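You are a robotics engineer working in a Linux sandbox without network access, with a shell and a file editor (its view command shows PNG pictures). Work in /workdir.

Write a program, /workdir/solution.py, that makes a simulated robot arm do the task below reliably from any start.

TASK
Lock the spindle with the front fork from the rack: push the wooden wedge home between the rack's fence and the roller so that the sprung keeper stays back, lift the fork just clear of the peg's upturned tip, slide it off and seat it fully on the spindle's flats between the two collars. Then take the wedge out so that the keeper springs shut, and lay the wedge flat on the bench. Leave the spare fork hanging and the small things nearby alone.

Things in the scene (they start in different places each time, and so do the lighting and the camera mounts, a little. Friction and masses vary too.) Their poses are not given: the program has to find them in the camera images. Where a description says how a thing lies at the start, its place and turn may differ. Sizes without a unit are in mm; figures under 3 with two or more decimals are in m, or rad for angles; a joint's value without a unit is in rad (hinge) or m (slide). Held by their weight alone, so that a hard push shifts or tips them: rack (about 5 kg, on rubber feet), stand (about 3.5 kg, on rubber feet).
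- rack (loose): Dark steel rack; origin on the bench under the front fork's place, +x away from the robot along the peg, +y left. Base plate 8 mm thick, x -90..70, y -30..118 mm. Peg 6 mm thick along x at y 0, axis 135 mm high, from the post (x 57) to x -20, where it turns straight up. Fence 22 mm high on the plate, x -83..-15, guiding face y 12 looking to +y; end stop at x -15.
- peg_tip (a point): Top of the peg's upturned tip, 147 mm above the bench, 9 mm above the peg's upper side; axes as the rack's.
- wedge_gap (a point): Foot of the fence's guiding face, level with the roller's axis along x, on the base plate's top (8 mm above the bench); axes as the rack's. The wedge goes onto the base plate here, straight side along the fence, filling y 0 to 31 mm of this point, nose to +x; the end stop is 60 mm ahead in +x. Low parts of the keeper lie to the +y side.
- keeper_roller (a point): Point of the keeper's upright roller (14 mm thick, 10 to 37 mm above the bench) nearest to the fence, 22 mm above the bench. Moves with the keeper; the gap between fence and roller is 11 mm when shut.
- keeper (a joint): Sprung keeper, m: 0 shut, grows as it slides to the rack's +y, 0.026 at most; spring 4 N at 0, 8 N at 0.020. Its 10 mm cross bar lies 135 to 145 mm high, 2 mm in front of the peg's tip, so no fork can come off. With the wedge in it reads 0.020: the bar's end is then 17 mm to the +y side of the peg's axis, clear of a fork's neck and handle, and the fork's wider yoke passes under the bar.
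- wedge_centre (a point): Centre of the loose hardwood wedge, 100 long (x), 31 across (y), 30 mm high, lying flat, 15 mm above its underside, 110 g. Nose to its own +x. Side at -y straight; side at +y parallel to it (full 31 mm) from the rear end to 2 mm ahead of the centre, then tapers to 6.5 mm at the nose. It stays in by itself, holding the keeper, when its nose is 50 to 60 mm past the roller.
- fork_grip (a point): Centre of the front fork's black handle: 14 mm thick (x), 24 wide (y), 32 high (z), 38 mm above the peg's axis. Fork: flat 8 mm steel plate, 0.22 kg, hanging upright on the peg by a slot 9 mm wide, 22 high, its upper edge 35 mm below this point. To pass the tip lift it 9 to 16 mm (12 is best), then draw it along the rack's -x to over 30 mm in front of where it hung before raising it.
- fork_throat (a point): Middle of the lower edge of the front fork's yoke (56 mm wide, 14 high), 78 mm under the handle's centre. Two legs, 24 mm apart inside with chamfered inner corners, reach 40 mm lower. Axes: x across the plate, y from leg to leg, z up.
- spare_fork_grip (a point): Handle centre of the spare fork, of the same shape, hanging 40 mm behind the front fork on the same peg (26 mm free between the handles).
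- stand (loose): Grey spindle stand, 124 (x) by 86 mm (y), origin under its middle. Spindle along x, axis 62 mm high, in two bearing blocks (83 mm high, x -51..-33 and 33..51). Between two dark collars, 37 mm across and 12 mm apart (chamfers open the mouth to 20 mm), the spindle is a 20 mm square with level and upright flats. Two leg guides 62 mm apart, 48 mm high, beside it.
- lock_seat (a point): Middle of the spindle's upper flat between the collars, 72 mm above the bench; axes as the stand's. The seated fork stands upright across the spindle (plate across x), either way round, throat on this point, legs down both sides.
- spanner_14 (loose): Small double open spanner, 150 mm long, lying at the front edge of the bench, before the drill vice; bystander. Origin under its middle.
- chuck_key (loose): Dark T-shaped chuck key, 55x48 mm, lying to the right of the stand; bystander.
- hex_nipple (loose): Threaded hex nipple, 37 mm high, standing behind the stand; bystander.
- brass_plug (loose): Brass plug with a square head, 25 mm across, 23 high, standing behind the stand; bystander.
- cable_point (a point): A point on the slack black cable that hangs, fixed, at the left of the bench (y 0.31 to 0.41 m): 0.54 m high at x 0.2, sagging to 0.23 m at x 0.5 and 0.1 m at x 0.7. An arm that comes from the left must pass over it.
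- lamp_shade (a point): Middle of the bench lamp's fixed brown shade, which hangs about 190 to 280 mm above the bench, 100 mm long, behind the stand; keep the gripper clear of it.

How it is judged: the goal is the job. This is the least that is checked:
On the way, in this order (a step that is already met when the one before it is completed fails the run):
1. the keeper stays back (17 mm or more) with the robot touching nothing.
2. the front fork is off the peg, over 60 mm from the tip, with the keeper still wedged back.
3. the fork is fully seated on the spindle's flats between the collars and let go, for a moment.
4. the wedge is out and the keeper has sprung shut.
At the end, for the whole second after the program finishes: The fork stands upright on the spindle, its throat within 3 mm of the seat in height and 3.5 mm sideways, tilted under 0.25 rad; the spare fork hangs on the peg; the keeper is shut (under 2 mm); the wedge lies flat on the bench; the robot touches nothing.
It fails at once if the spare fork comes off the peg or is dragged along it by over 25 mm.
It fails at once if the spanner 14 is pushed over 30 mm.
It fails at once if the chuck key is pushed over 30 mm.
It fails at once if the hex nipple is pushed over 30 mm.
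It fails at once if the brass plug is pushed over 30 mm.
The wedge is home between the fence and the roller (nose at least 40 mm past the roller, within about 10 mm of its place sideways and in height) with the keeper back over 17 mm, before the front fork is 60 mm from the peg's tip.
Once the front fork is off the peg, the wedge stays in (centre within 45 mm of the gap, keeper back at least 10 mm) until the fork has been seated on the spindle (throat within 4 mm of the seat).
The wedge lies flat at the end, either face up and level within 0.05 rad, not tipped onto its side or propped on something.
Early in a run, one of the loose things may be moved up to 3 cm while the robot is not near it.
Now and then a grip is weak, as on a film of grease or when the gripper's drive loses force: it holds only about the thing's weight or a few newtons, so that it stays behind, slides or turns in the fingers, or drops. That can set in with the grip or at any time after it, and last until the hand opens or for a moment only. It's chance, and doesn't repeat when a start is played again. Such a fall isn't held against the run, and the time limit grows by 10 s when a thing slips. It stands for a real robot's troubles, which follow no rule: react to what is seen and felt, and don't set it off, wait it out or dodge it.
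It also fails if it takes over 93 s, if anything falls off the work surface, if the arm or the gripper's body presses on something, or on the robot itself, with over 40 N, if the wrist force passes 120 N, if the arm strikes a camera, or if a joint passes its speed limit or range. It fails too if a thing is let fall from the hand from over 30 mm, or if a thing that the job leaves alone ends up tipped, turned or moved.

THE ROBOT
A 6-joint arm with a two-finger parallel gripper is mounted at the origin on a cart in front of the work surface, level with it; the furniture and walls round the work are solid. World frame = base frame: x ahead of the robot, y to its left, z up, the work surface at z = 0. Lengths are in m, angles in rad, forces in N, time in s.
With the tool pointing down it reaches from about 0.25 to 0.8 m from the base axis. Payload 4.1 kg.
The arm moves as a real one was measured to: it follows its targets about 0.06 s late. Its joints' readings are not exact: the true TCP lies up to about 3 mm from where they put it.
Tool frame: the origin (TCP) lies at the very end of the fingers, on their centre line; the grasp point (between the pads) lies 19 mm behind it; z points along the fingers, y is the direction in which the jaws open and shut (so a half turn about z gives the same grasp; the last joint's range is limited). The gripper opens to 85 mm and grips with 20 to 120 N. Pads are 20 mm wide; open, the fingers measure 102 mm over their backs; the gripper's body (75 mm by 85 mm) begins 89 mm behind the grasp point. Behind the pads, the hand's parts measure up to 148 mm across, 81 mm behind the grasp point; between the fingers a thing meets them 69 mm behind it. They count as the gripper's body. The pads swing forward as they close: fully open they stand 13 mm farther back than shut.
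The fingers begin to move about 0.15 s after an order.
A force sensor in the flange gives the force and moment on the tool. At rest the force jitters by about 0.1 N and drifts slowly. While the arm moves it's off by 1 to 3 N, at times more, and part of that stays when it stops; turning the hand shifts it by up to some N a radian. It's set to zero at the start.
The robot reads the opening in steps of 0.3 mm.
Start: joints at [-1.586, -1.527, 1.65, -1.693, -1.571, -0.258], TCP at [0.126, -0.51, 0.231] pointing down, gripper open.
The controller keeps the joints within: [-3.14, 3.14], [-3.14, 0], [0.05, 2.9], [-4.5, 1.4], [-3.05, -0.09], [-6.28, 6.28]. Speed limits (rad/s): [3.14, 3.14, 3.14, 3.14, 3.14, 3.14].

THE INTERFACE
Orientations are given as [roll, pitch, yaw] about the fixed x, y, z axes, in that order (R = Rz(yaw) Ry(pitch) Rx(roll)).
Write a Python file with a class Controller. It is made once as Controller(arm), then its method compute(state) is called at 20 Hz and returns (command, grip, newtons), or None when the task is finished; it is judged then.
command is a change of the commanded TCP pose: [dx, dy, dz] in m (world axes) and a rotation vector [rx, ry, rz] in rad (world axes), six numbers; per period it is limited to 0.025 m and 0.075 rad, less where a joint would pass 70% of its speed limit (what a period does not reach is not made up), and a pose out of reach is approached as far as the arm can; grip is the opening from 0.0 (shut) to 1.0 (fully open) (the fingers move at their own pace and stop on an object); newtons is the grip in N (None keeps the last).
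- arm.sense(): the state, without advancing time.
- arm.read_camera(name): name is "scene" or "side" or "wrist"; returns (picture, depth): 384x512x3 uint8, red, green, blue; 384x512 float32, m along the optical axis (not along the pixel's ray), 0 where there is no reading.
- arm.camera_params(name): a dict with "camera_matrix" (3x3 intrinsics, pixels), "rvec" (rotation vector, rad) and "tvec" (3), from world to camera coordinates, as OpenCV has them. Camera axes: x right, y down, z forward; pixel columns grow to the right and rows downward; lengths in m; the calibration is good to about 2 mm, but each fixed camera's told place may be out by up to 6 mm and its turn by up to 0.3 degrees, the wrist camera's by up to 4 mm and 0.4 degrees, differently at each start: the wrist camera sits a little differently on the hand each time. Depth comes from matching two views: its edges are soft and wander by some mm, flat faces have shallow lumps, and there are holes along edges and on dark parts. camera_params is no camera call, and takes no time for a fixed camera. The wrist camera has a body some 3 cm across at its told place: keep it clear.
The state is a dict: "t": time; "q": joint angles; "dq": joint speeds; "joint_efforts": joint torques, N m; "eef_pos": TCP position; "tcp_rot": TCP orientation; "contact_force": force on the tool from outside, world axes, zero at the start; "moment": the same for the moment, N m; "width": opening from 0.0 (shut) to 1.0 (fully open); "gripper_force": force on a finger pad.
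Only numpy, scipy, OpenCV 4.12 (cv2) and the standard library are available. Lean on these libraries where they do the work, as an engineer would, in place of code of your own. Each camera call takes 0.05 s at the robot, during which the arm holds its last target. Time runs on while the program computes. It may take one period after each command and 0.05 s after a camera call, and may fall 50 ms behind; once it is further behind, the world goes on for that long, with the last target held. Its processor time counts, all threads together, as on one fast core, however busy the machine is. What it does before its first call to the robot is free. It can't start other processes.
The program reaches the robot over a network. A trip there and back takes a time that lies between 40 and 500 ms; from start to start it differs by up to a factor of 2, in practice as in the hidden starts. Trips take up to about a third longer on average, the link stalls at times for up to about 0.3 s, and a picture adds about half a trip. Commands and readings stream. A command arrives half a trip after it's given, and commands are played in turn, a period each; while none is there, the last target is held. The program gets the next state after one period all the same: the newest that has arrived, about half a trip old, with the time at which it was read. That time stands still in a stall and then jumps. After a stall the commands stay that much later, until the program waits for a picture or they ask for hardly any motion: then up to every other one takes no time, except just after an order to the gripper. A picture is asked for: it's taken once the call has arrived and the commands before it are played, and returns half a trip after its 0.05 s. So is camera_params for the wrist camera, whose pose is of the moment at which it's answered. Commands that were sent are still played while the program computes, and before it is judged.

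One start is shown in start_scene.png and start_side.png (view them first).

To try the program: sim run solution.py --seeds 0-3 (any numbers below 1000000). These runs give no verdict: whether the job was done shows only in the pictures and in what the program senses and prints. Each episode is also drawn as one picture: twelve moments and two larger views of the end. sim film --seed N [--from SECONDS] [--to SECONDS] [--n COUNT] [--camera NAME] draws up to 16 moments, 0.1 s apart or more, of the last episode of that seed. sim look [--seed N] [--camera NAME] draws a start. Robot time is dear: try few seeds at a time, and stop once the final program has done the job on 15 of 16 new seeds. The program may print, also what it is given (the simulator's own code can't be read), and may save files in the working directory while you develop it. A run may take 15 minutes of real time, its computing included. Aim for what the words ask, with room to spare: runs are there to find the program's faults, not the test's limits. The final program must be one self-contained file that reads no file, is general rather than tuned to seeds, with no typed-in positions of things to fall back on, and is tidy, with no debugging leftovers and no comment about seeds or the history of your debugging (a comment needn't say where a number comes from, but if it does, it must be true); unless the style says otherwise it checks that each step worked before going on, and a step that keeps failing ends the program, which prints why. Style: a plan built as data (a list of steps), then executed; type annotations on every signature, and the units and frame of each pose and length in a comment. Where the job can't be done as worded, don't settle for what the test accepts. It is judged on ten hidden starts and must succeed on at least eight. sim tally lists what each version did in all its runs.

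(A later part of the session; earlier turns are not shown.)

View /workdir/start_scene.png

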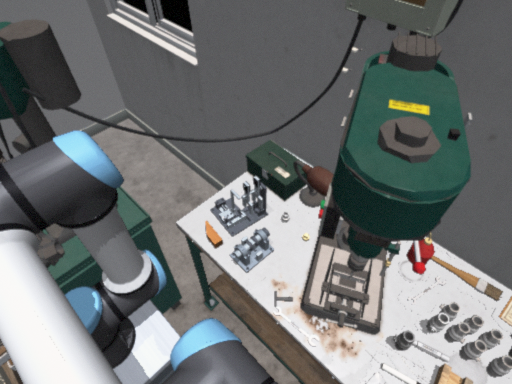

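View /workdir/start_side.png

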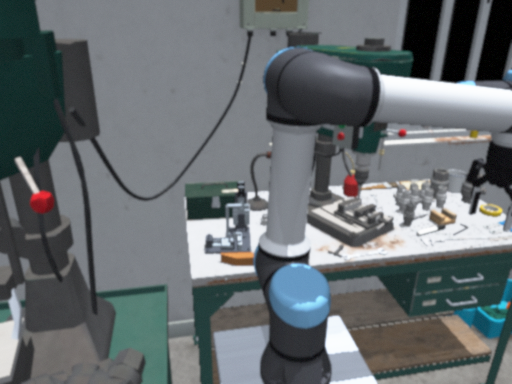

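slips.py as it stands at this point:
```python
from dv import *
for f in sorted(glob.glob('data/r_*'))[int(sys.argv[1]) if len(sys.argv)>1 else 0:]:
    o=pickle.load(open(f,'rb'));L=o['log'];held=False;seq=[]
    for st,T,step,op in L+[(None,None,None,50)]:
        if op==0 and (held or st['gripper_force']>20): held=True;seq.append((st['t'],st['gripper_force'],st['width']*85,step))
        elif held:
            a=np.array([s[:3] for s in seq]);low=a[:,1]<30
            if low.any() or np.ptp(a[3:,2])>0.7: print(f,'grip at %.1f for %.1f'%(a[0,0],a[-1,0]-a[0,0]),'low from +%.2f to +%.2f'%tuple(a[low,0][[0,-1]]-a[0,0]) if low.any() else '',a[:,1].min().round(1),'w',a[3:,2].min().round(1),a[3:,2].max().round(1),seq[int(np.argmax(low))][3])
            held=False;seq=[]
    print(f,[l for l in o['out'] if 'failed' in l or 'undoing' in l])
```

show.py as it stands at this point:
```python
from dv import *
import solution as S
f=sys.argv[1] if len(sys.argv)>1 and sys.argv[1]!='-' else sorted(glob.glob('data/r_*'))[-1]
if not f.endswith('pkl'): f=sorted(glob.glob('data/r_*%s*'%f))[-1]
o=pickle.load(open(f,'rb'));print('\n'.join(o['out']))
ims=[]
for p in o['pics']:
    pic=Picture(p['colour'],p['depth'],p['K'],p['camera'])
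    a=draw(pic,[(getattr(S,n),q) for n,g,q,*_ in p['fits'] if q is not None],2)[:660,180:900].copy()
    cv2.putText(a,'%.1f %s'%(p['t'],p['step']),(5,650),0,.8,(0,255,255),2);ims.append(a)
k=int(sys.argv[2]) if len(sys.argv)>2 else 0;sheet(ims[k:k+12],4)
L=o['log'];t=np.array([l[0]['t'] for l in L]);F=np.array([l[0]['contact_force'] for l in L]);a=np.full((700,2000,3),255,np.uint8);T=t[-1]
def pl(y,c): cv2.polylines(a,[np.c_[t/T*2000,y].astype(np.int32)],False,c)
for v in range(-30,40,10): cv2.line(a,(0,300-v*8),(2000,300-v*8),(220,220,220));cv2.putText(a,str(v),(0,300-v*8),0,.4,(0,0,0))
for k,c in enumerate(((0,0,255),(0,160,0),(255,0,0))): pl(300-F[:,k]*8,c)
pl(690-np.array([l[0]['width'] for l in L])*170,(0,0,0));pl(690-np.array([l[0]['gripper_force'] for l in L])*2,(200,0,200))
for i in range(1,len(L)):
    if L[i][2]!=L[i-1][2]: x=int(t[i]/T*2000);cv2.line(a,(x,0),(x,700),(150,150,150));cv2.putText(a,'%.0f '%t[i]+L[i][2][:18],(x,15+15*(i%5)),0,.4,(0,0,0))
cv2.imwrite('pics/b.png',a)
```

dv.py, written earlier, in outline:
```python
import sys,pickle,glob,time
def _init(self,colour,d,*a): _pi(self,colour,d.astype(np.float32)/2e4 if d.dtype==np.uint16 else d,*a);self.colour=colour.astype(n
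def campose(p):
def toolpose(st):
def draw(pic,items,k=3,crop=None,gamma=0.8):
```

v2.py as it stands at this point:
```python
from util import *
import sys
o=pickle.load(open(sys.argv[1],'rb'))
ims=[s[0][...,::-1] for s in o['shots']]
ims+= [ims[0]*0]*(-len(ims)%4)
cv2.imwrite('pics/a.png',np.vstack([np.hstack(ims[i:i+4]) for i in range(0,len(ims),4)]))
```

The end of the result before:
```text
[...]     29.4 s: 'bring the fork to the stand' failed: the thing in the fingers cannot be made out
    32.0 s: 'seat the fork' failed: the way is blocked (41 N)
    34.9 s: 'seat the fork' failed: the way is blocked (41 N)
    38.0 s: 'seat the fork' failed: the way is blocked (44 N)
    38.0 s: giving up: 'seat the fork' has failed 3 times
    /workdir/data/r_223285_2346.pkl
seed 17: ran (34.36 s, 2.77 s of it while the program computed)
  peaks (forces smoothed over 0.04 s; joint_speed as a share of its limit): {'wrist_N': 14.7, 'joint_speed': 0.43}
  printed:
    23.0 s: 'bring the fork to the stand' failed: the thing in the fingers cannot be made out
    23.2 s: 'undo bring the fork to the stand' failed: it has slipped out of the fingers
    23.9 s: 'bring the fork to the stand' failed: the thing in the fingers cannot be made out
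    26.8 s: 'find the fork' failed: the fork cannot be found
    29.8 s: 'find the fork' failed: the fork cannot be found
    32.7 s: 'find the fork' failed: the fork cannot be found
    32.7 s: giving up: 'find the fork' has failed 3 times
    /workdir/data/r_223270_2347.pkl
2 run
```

```bash
cd /workdir; python3 slips.py 11 | cut -c1-220; python3 show.py 2297 9 | grep -v "RACK\|STAND" | sed -n 8,22p; cp pics/a.png pics/c.png;  python3 show.py 2347 6 | tail -42|head -28; cp pics/a.png pics/d.png; python3 show.py 2346 8 | tail -32; python3 -c "
import cv2,numpy as np
cv2.imwrite('pics/a.png',np.vstack([cv2.imread('pics/%s.png'%k)[:660] for k in 'cda']))"
```

View /workdir/pics/a.png

View /workdir/pics/b.png

```text
data/r_222909_2130.pkl []
data/r_222911_2129.pkl grip at 8.1 for 6.6 low from +0.00 to +0.00 25.7 w 28.7 28.7 grasp the wedge
data/r_222911_2129.pkl grip at 34.1 for 5.1 low from +0.00 to +0.00 24.4 w 28.4 28.4 grasp the wedge again
data/r_222911_2129.pkl []
data/r_222965_2168.pkl grip at 19.1 for 4.2 low from +3.81 to +4.21 0.0 w 18.0 29.9 bring the fork to the stand
data/r_222965_2168.pkl ["23.4 s: 'bring the fork to the stand' failed: it has slipped out of the fingers", "26.7 s: 'turn the fallen fork' failed: the hand cannot get at the fork's handle", "28.1 s: 'turn the fallen fork
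data/r_223030_2169.pkl grip at 19.6 for 1.9 low from +0.25 to +1.88 5.4 w 21.8 23.6 lift the fork
data/r_223030_2169.pkl grip at 26.0 for 4.2 low from +3.84 to +4.18 0.0 w 21.8 29.9 bring the fork to the stand
data/r_223030_2169.pkl ["20.7 s: 'lift the fork' failed: it has slipped 12 mm in the fingers", "30.2 s: 'bring the fork to the stand' failed: it has slipped out of the fingers"]
data/r_223184_2297.pkl grip at 7.5 for 2.1 low from +0.27 to +2.11 6.4 w 28.7 30.5 bring the wedge to the gap
data/r_223184_2297.pkl grip at 23.9 for 3.4 low from +2.86 to +3.36 0.0 w 19.0 29.9 slide the fork off
data/r_223184_2297.pkl ["9.8 s: 'bring the wedge to the gap' failed: it has slipped 11 mm in the fingers", "27.3 s: 'slide the fork off' failed: it has slipped out of the fingers", "30.3 s: 'turn the fallen fork' failed:
data/r_223221_2298.pkl grip at 7.8 for 2.7 low from +0.00 to +2.67 8.3 w 28.7 30.2 grasp the wedge
data/r_223221_2298.pkl grip at 24.7 for 3.4 low from +2.78 to +3.43 0.0 w 16.8 29.9 slide the fork off
data/r_223221_2298.pkl grip at 35.7 for 5.5 low from +0.24 to +0.34 7.5 w 20.1 23.4 turn the fallen fork
data/r_223221_2298.pkl ["10.8 s: 'bring the wedge to the gap' failed: it has slipped 11 mm in the fingers", "28.2 s: 'bring the fork to the stand' failed: it has slipped out of the fingers"]
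data/r_223270_2347.pkl grip at 18.4 for 5.2 low from +4.18 to +5.20 0.0 w 0.0 29.9 bring the fork to the stand
data/r_223270_2347.pkl ["23.0 s: 'bring the fork to the stand' failed: the thing in the fingers cannot be made out", "23.2 s: 'undo bring the fork to the stand' failed: it has slipped out of the fingers", "23.9 s: 'bring
data/r_223285_2346.pkl grip at 24.6 for 13.5 low from +1.87 to +4.57 0.0 w 19.5 29.9 slide the fork off
data/r_223285_2346.pkl ["10.2 s: 'bring the wedge to the gap' failed: it has slipped 7 mm in the fingers", "29.4 s: 'bring the fork to the stand' failed: the thing in the fingers cannot be made out", "32.0 s: 'seat the f
  look t=5.2 dev [ 0.   -0.    0.02] F [0.66 1.04 0.33] w 50.0 scale 0.9966 z -0.0
     WEDGE [ 3.58 -2.82 -0.62  0.    0.   -1.73] d 0.82 n 89 e 1.00
     WEDGE [ 3.14 -0.74 -0.24  0.    0.   -1.35] d 0.66 n 43 e 0.49
     WEDGE [-13.08   4.34  -0.38   0.     0.    -1.43] d 0.61 n 40 e 0.46
     WEDGE [ 1.29  0.28 -0.95 -0.03 -0.32 -0.13] d 0.82 n 89 e 1.00
     WEDGE [ 0.04 -0.01  0.05 -0.04 -0.35 -0.02] d 0.82 n 89 e 1.00
7.6 bring the wedge to the gap
  look t=9.8 dev [-0.04 -0.01  0.03] F [-0.94  0.18  0.02] w 30.2 scale 0.9987 z -1.0
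     WEDGE [ -3.31  -0.   -10.85  -0.    -0.41  -0.  ] d 0.79 n 72 e 0.90
9.8 s: 'bring the wedge to the gap' failed: it has slipped 11 mm in the fingers
10.3 grasp the wedge
  look t=11.3 dev [-0. -0. -0.] F [-0.2   0.37 -1.05] w 50.0 scale 0.9987 z -1.0
     WEDGE [-5.29  1.08 -0.5   0.    0.    4.68] d 0.80 n 88 e 0.99
     WEDGE [11.53 -2.56 -0.1   0.    0.   -9.99] d 0.68 n 43 e 0.49
     WEDGE [ 18.33  -3.79  -0.47   0.     0.   -10.29] d 0.80 n 88 e 0.99
19.5 slide the fork off
21.8 bring the fork to the stand
  look t=23.0 dev [-0.    0.01 -0.01] F [-0.61 -0.44  0.91] w 15.5 scale 0.9953 z -0.8
     RACK [-0.69 -0.07 -0.01  0.    0.    0.  ] d 0.38 n 139 e 0.95
     STAND [-0.38 -0.55  0.48  0.    0.   -0.07] d 0.27 n 100 e 0.98
     FORK None
23.0 s: 'bring the fork to the stand' failed: the thing in the fingers cannot be made out
23.2 s: 'undo bring the fork to the stand' failed: it has slipped out of the fingers
23.2 bring the fork to the stand
  look t=23.9 dev [-0.  0. -0.] F [-0.32 -0.85  0.83] w 0.0 scale 0.9953 z -0.8
     RACK [-0.06 -0.13  0.13  0.    0.   -0.03] d 0.38 n 139 e 0.97
     STAND [-0.08  0.02 -0.17  0.    0.   -0.18] d 0.20 n 98 e 0.96
     FORK None
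23.9 s: 'bring the fork to the stand' failed: the thing in the fingers cannot be made out
24.6 find the fork
  look t=25.4 dev [-0.    0.   -0.01] F [-0.11 -0.76  0.72] w 50.0 scale 0.9953 z -0.8
     RACK [-0.15  0.2  -0.02  0.    0.    0.09] d 0.40 n 137 e 0.99
     STAND [-0.37  0.09  0.14  0.    0.    0.14] d 0.25 n 101 e 0.95
     FORK [-10.12  -3.65   2.16   0.77  -6.54   1.49] d 0.14 n 90 e 0.60
  look t=26.8 dev [-0.   -0.01 -0.01] F [-0.49 -1.71  0.69] w 50.0 scale 0.9953 z -0.8
     RACK [0.65 0.03 0.48 0.   0.   0.01] d 0.36 n 134 e 0.96
     STAND [ 0.29  0.68  0.02  0.    0.   -0.06] d 0.29 n 118 e 0.98
26.8 s: 'find the fork' failed: the fork cannot be found
26.8 find the fork
  look t=28.3 dev [-0.    0.    0.01] F [-1.53 -0.91  0.88] w 50.0 scale 0.9953 z -0.8
     RACK [-0.61 -0.05 -0.33  0.    0.   -0.01] d 0.39 n 136 e 0.98
     STAND [-0.09 -0.65 -0.19  0.    0.   -0.14] d 0.25 n 97 e 0.96
     FORK None
24.6 lift the fork
  look t=25.7 dev [-0.15 -0.01  0.26] F [ 1.67  1.48 -2.95] w 21.8 scale 1.0062 z -1.0
     FORK [-0.09  0.1  -0.99  0.    0.15 -0.  ] d 0.58 n 133 e 0.81
25.7 slide the fork off
28.0 bring the fork to the stand
  look t=29.4 dev [ 0.04  0.06 -0.16] F [2.   3.39 2.02] w 19.5 scale 1.0062 z -1.0
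     RACK [-0.03 -0.21  0.2   0.    0.    0.15] d 0.42 n 136 e 0.95
     STAND [-0.05 -0.6   0.64  0.    0.    0.31] d 0.24 n 92 e 0.97
     FORK None
29.4 s: 'bring the fork to the stand' failed: the thing in the fingers cannot be made out
29.8 bring the fork to the stand
  look t=30.4 dev [ 0.05  0.   -0.16] F [1.45 3.1  2.03] w 19.5 scale 1.0062 z -1.0
     RACK [ 0.05  0.   -0.17  0.    0.    0.02] d 0.40 n 137 e 0.96
     STAND [-0.16 -0.06 -0.39  0.    0.   -0.1 ] d 0.25 n 90 e 0.95
     FORK [ -3.69  -0.91 -27.65   0.    -5.18   0.  ] d 0.10 n 89 e 0.52
30.4 seat the fork
32.0 s: 'seat the fork' failed: the way is blocked (41 N)
32.7 bring the fork to the stand
  look t=33.4 dev [-0.05 -0.07  0.22] F [ 2.5   2.41 -3.14] w 19.5 scale 1.0062 z -1.0
     RACK [ 0.01 -0.09  0.28  0.    0.    0.04] d 0.49 n 131 e 0.94
     STAND [-0.15  0.04  0.44  0.    0.   -0.07] d 0.29 n 110 e 0.96
     FORK [-0.78 -0.05  0.58 -0.    3.61  0.  ] d 0.14 n 81 e 0.53
33.4 seat the fork
34.9 s: 'seat the fork' failed: the way is blocked (41 N)
35.7 bring the fork to the stand
  look t=36.4 dev [-0.08 -0.07  0.23] F [ 2.66  2.52 -2.91] w 19.5 scale 1.0062 z -1.0
     RACK [-0.   -0.03 -0.14  0.    0.   -0.07] d 0.49 n 133 e 0.96
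     STAND [ 0.29 -0.07 -0.2   0.    0.   -0.12] d 0.26 n 100 e 0.91
     FORK [-0.13  1.14  0.52 -0.    0.64  0.  ] d 0.15 n 84 e 0.55
36.4 seat the fork
38.0 s: 'seat the fork' failed: the way is blocked (44 N)
38.0 s: giving up: 'seat the fork' has failed 3 times
```

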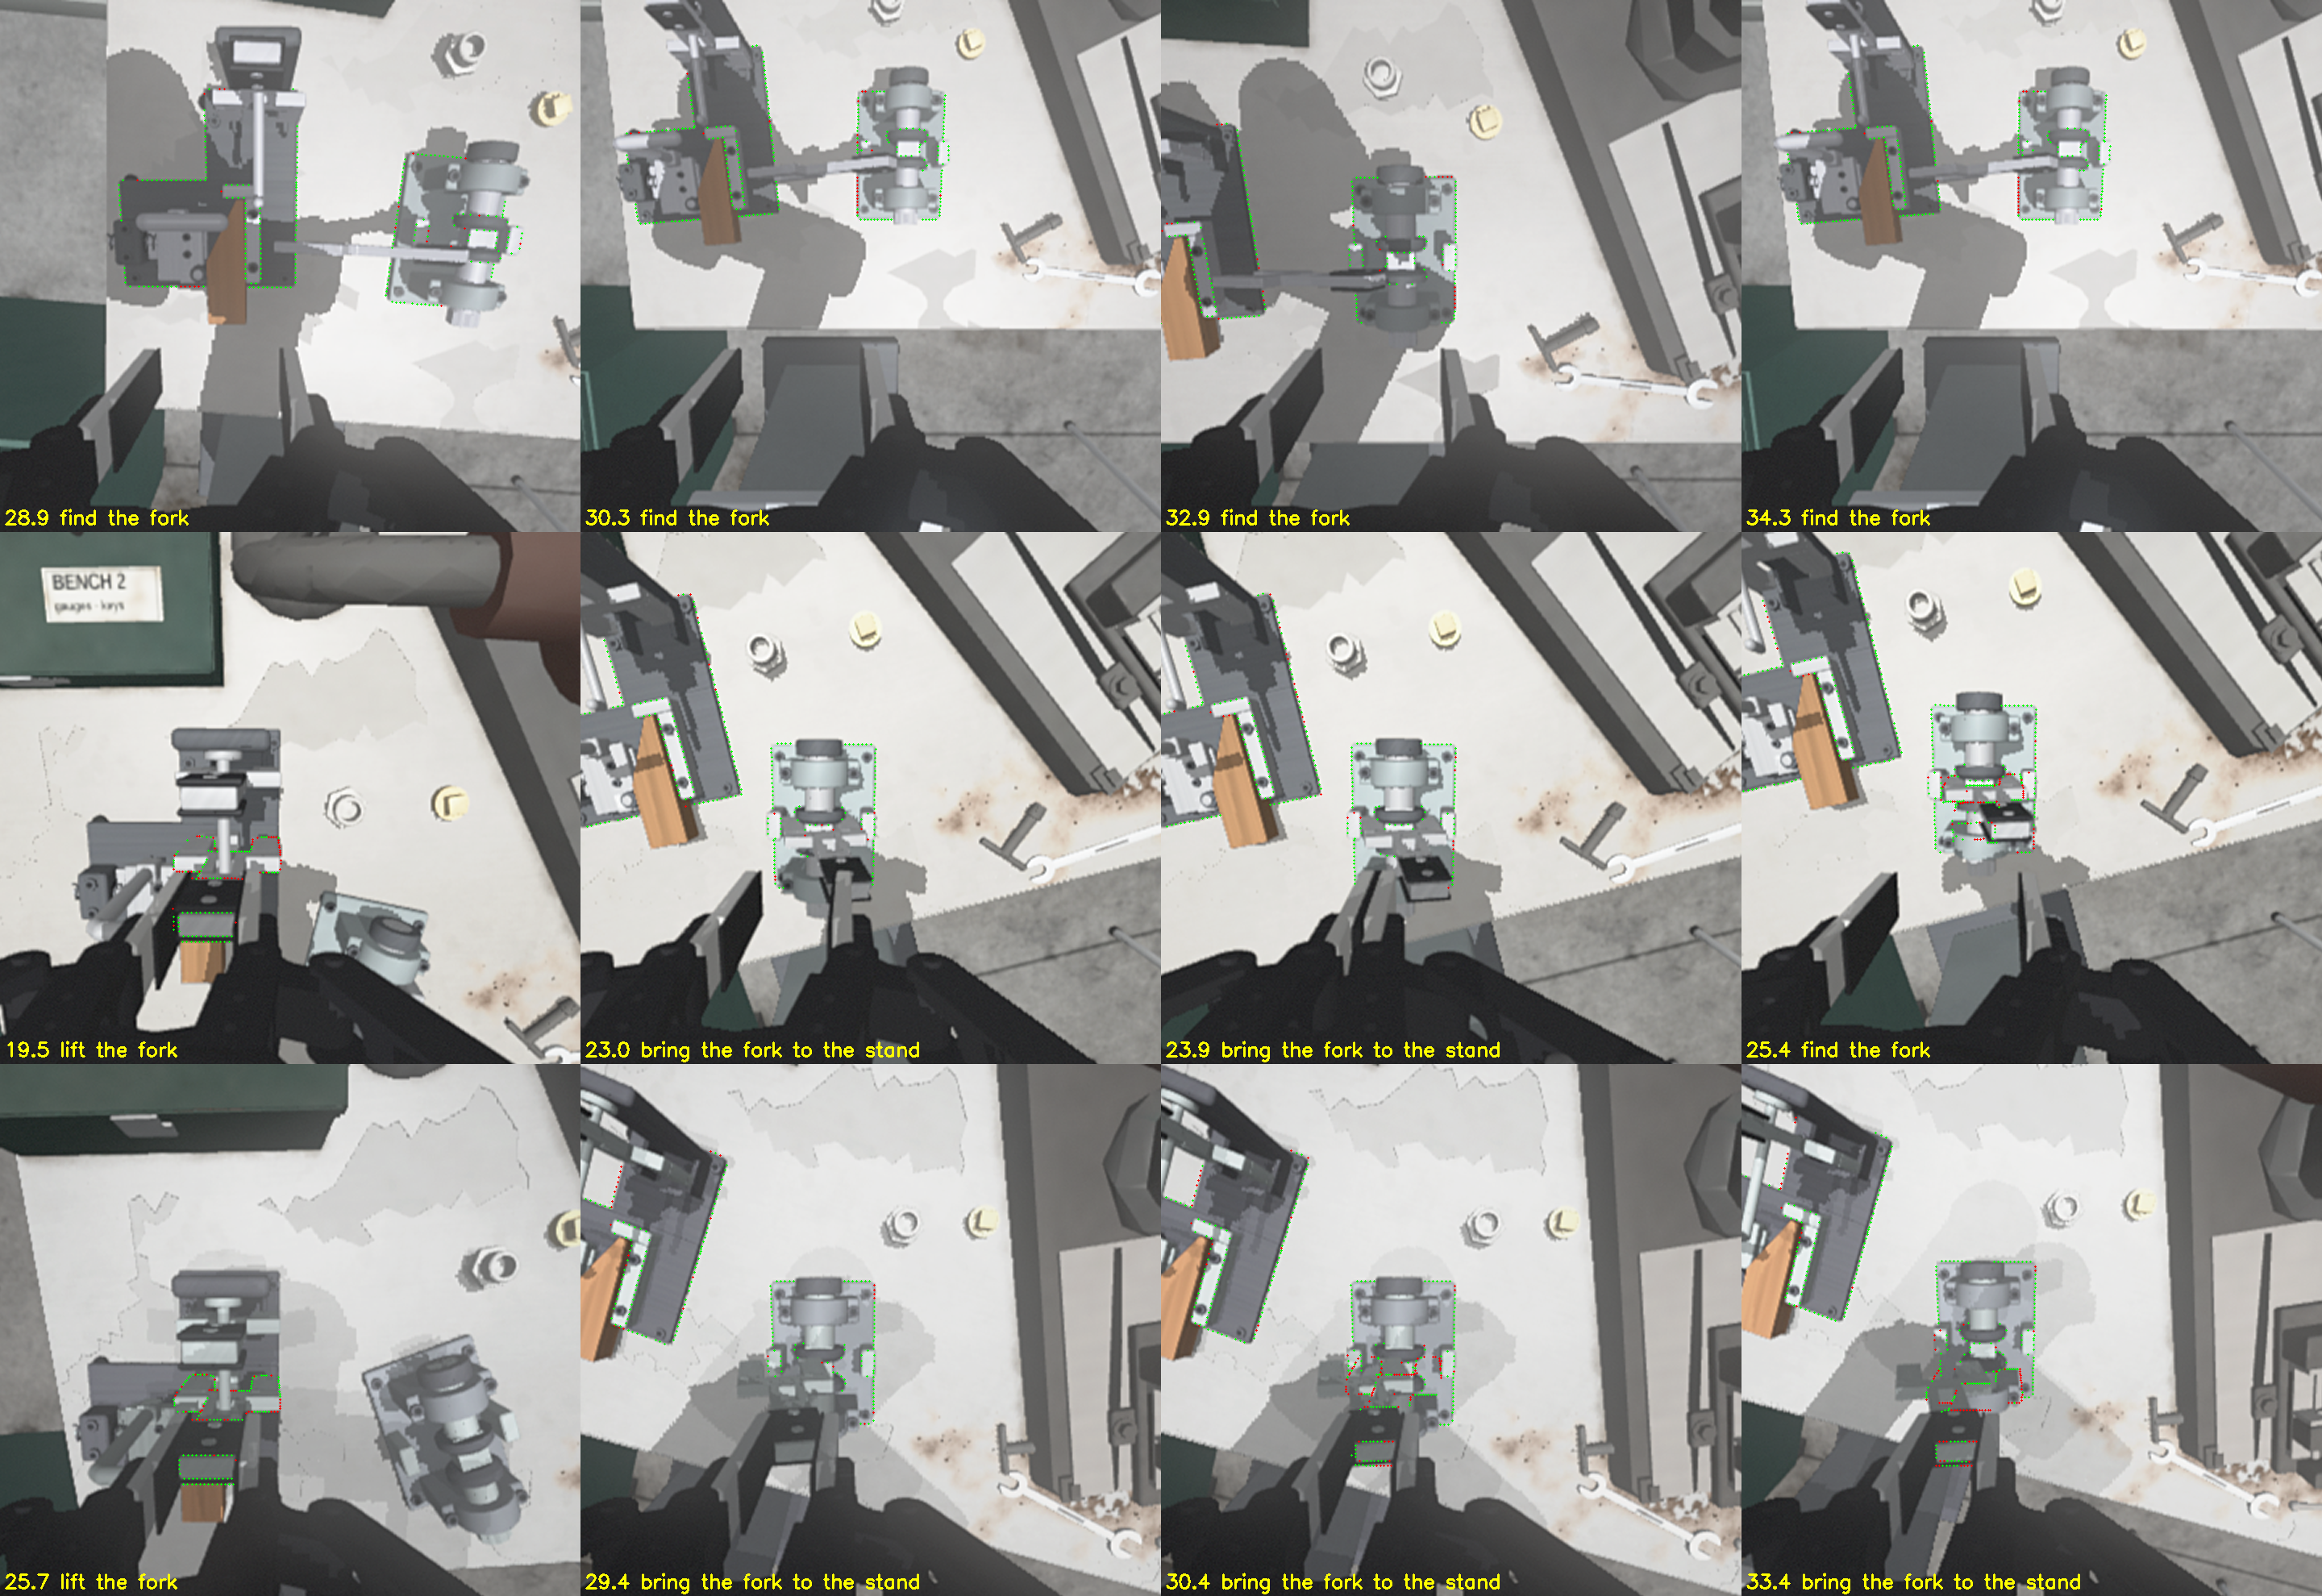

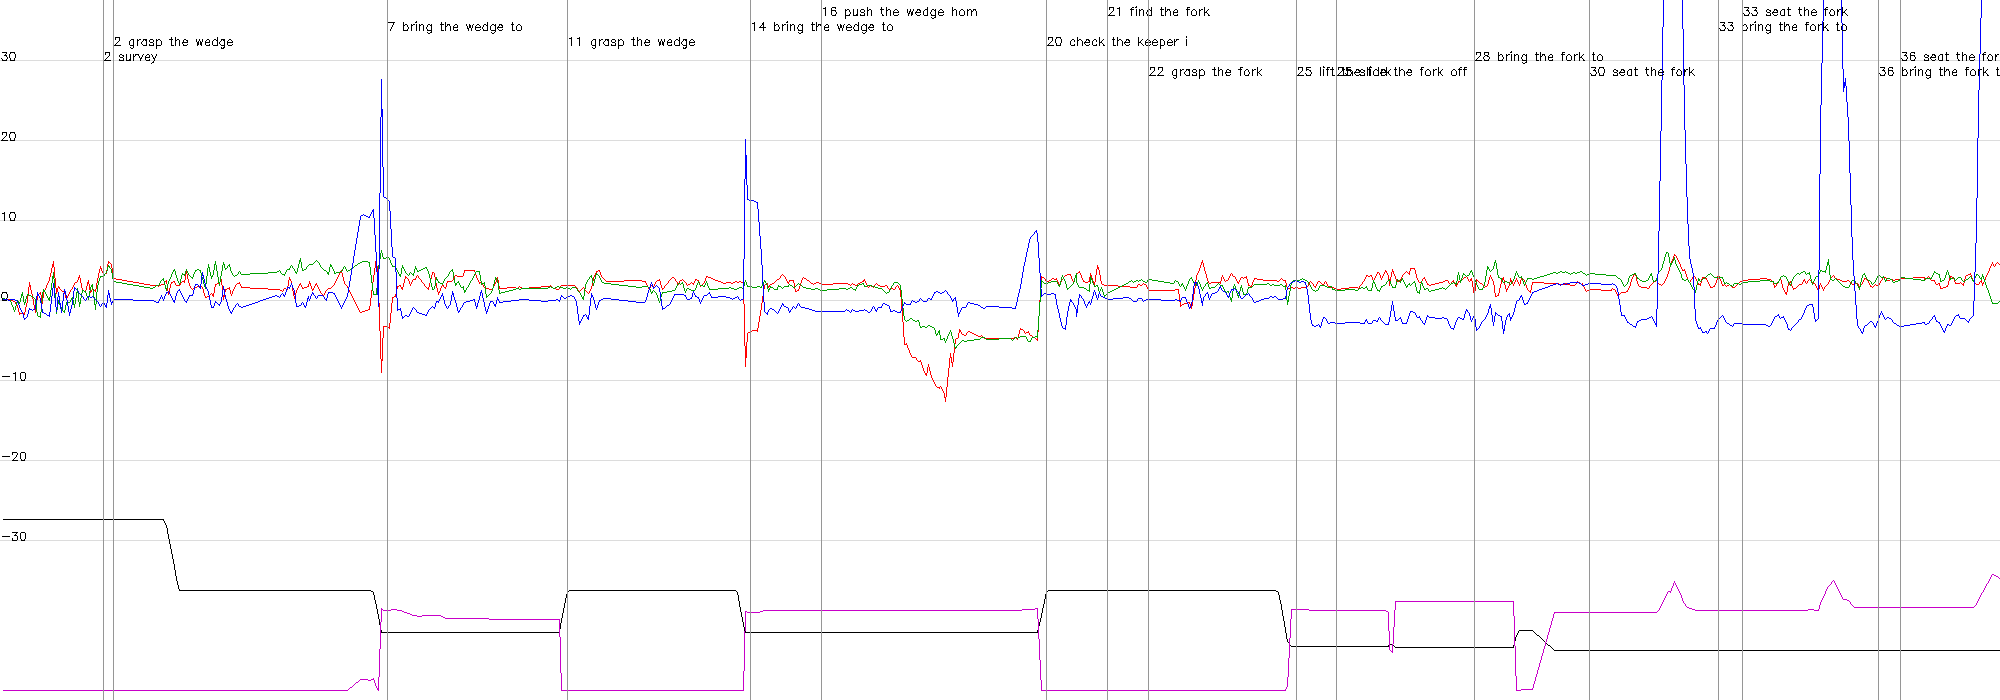

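```bash
cd /workdir; python3 show.py 2346 0 | head -40 | grep -v STAND; python3 - <<'E'
from dv import *
o=pickle.load(open(glob.glob('data/r_*2168*')[0],'rb'))
p=o['pics'][-2];pic=Picture(p['colour'],p['depth'],p['K'],p['camera']);r=o['poses']['rack']
pts=pic.cloud(pic.smooth(),1);pts=pts[(pts[:,2]>.003)&(pts[:,2]<.25)&(np.linalg.norm(pts-OVERLOOK[:3,3],axis=1)<.42)]
known=[(RACK,r),(KEEPER,r),(KEEPER,r@shift(y=20)),(STAND,o['poses']['stand']),(WEDGE,r@WEDGE_HOME)]
s=pts[np.min([m.distance_at(q,pts) for m,q in known],0)>.004]
pairs=KDTree(s).query_pairs(.007,output_type='ndarray');lab=connected_components(coo_matrix((np.ones(len(pairs)),pairs.T),shape=(len(s),)*2),directed=False)[1]
for l in np.argsort(-np.bincount(lab))[:8]: q=s[lab==l];print(len(q),q.mean(0),np.ptp(q,axis=0))
E
```

View /workdir/pics/a.png

```text
0.1 go to the overlook
2.0 survey
  look t=2.4 dev [ 0.01 -0.03  0.01] F [ 1.57  1.79 -0.27] w 85.0 scale 1.0000 z 0.0
     RACK [-16.27   2.9    0.13   0.     0.    -4.28] d 0.35 n 148 e 0.97
     RACK [ 6.73  4.68  0.12  0.    0.   10.  ] d 0.36 n 148 e 0.97
     RACK None
     WEDGE [-0.69  4.2  -0.24  0.    0.    1.9 ] d 0.68 n 89 e 1.00
     WEDGE [ -3.02  -2.98   0.18   0.     0.   -12.97] d 0.57 n 45 e 0.51
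     WEDGE [ 0.39  5.5   0.21  0.    0.   16.95] d 0.54 n 46 e 0.52
2.4 grasp the wedge
  look t=4.9 dev [ 0.  0. -0.] F [1.33 3.4  0.33] w 50.0 scale 1.0043 z 0.0
     RACK [-0.73  0.17 -0.53  0.    0.    0.23] d 0.18 n 67 e 0.96
     WEDGE [-1.52  4.56 -0.66  0.    0.    2.  ] d 0.82 n 89 e 1.00
     WEDGE [ -2.31  -3.56  -0.42   0.     0.   -12.65] d 0.70 n 42 e 0.48
     WEDGE [-10.72   1.72  -0.41   0.     0.    17.31] d 0.70 n 42 e 0.48
     WEDGE [-0.79  0.39 -0.92 -0.04 -0.56  0.08] d 0.81 n 88 e 1.00
     WEDGE [ 0.02  0.    0.03 -0.05 -0.54 -0.02] d 0.81 n 88 e 1.00
7.4 bring the wedge to the gap
  look t=10.2 dev [-0.06 -0.01  0.04] F [1.68 1.45 0.  ] w 28.7 scale 1.0059 z -0.8
     RACK [ 0.52  0.76 -0.63  0.    0.   -0.23] d 0.20 n 58 e 0.85
     WEDGE [-3.18  0.45 -6.59 -0.    4.82  0.  ] d 0.83 n 58 e 0.71
10.2 s: 'bring the wedge to the gap' failed: it has slipped 7 mm in the fingers
10.8 grasp the wedge
  look t=11.8 dev [ 0.    0.   -0.01] F [ 2.41  1.57 -0.36] w 50.0 scale 1.0059 z -0.8
     RACK [-0.24 -0.3   0.2   0.    0.   -0.11] d 0.26 n 91 e 0.97
     WEDGE [-8.45  4.21 -0.67  0.    0.   10.9 ] d 0.79 n 89 e 1.00
     WEDGE [-4.72  3.81 -0.36  0.    0.   11.4 ] d 0.66 n 43 e 0.49
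     WEDGE [16.93 -5.75 -0.67  0.    0.   -4.09] d 0.79 n 89 e 1.00
     WEDGE [ 0.78 -0.3  -4.47 -0.   -0.46 -0.01] d 0.79 n 89 e 1.00
     WEDGE [ 0.03 -0.01  0.05 -0.07 -0.4  -0.01] d 0.79 n 89 e 1.00
14.3 bring the wedge to the gap
  look t=15.9 dev [-0.08 -0.    0.06] F [ 2.26  1.52 -1.42] w 28.7 scale 1.0062 z -1.0
     RACK [ 0.27  0.27 -0.1   0.    0.    0.05] d 0.19 n 54 e 0.79
7001 [ 0.565 -0.283  0.033] [0.28  0.138 0.061]
1504 [ 0.608 -0.044  0.008] [0.14  0.059 0.013]
594 [ 0.582 -0.335  0.085] [0.033 0.028 0.03 ]
205 [ 0.523 -0.364  0.09 ] [0.022 0.012 0.017]
195 [ 0.635 -0.196  0.012] [0.029 0.025 0.021]
176 [ 0.658 -0.076  0.027] [0.024 0.021 0.019]
98 [0.556 0.114 0.022] [0.032 0.008 0.021]
88 [ 0.543 -0.166  0.076] [0.007 0.022 0.012]
```

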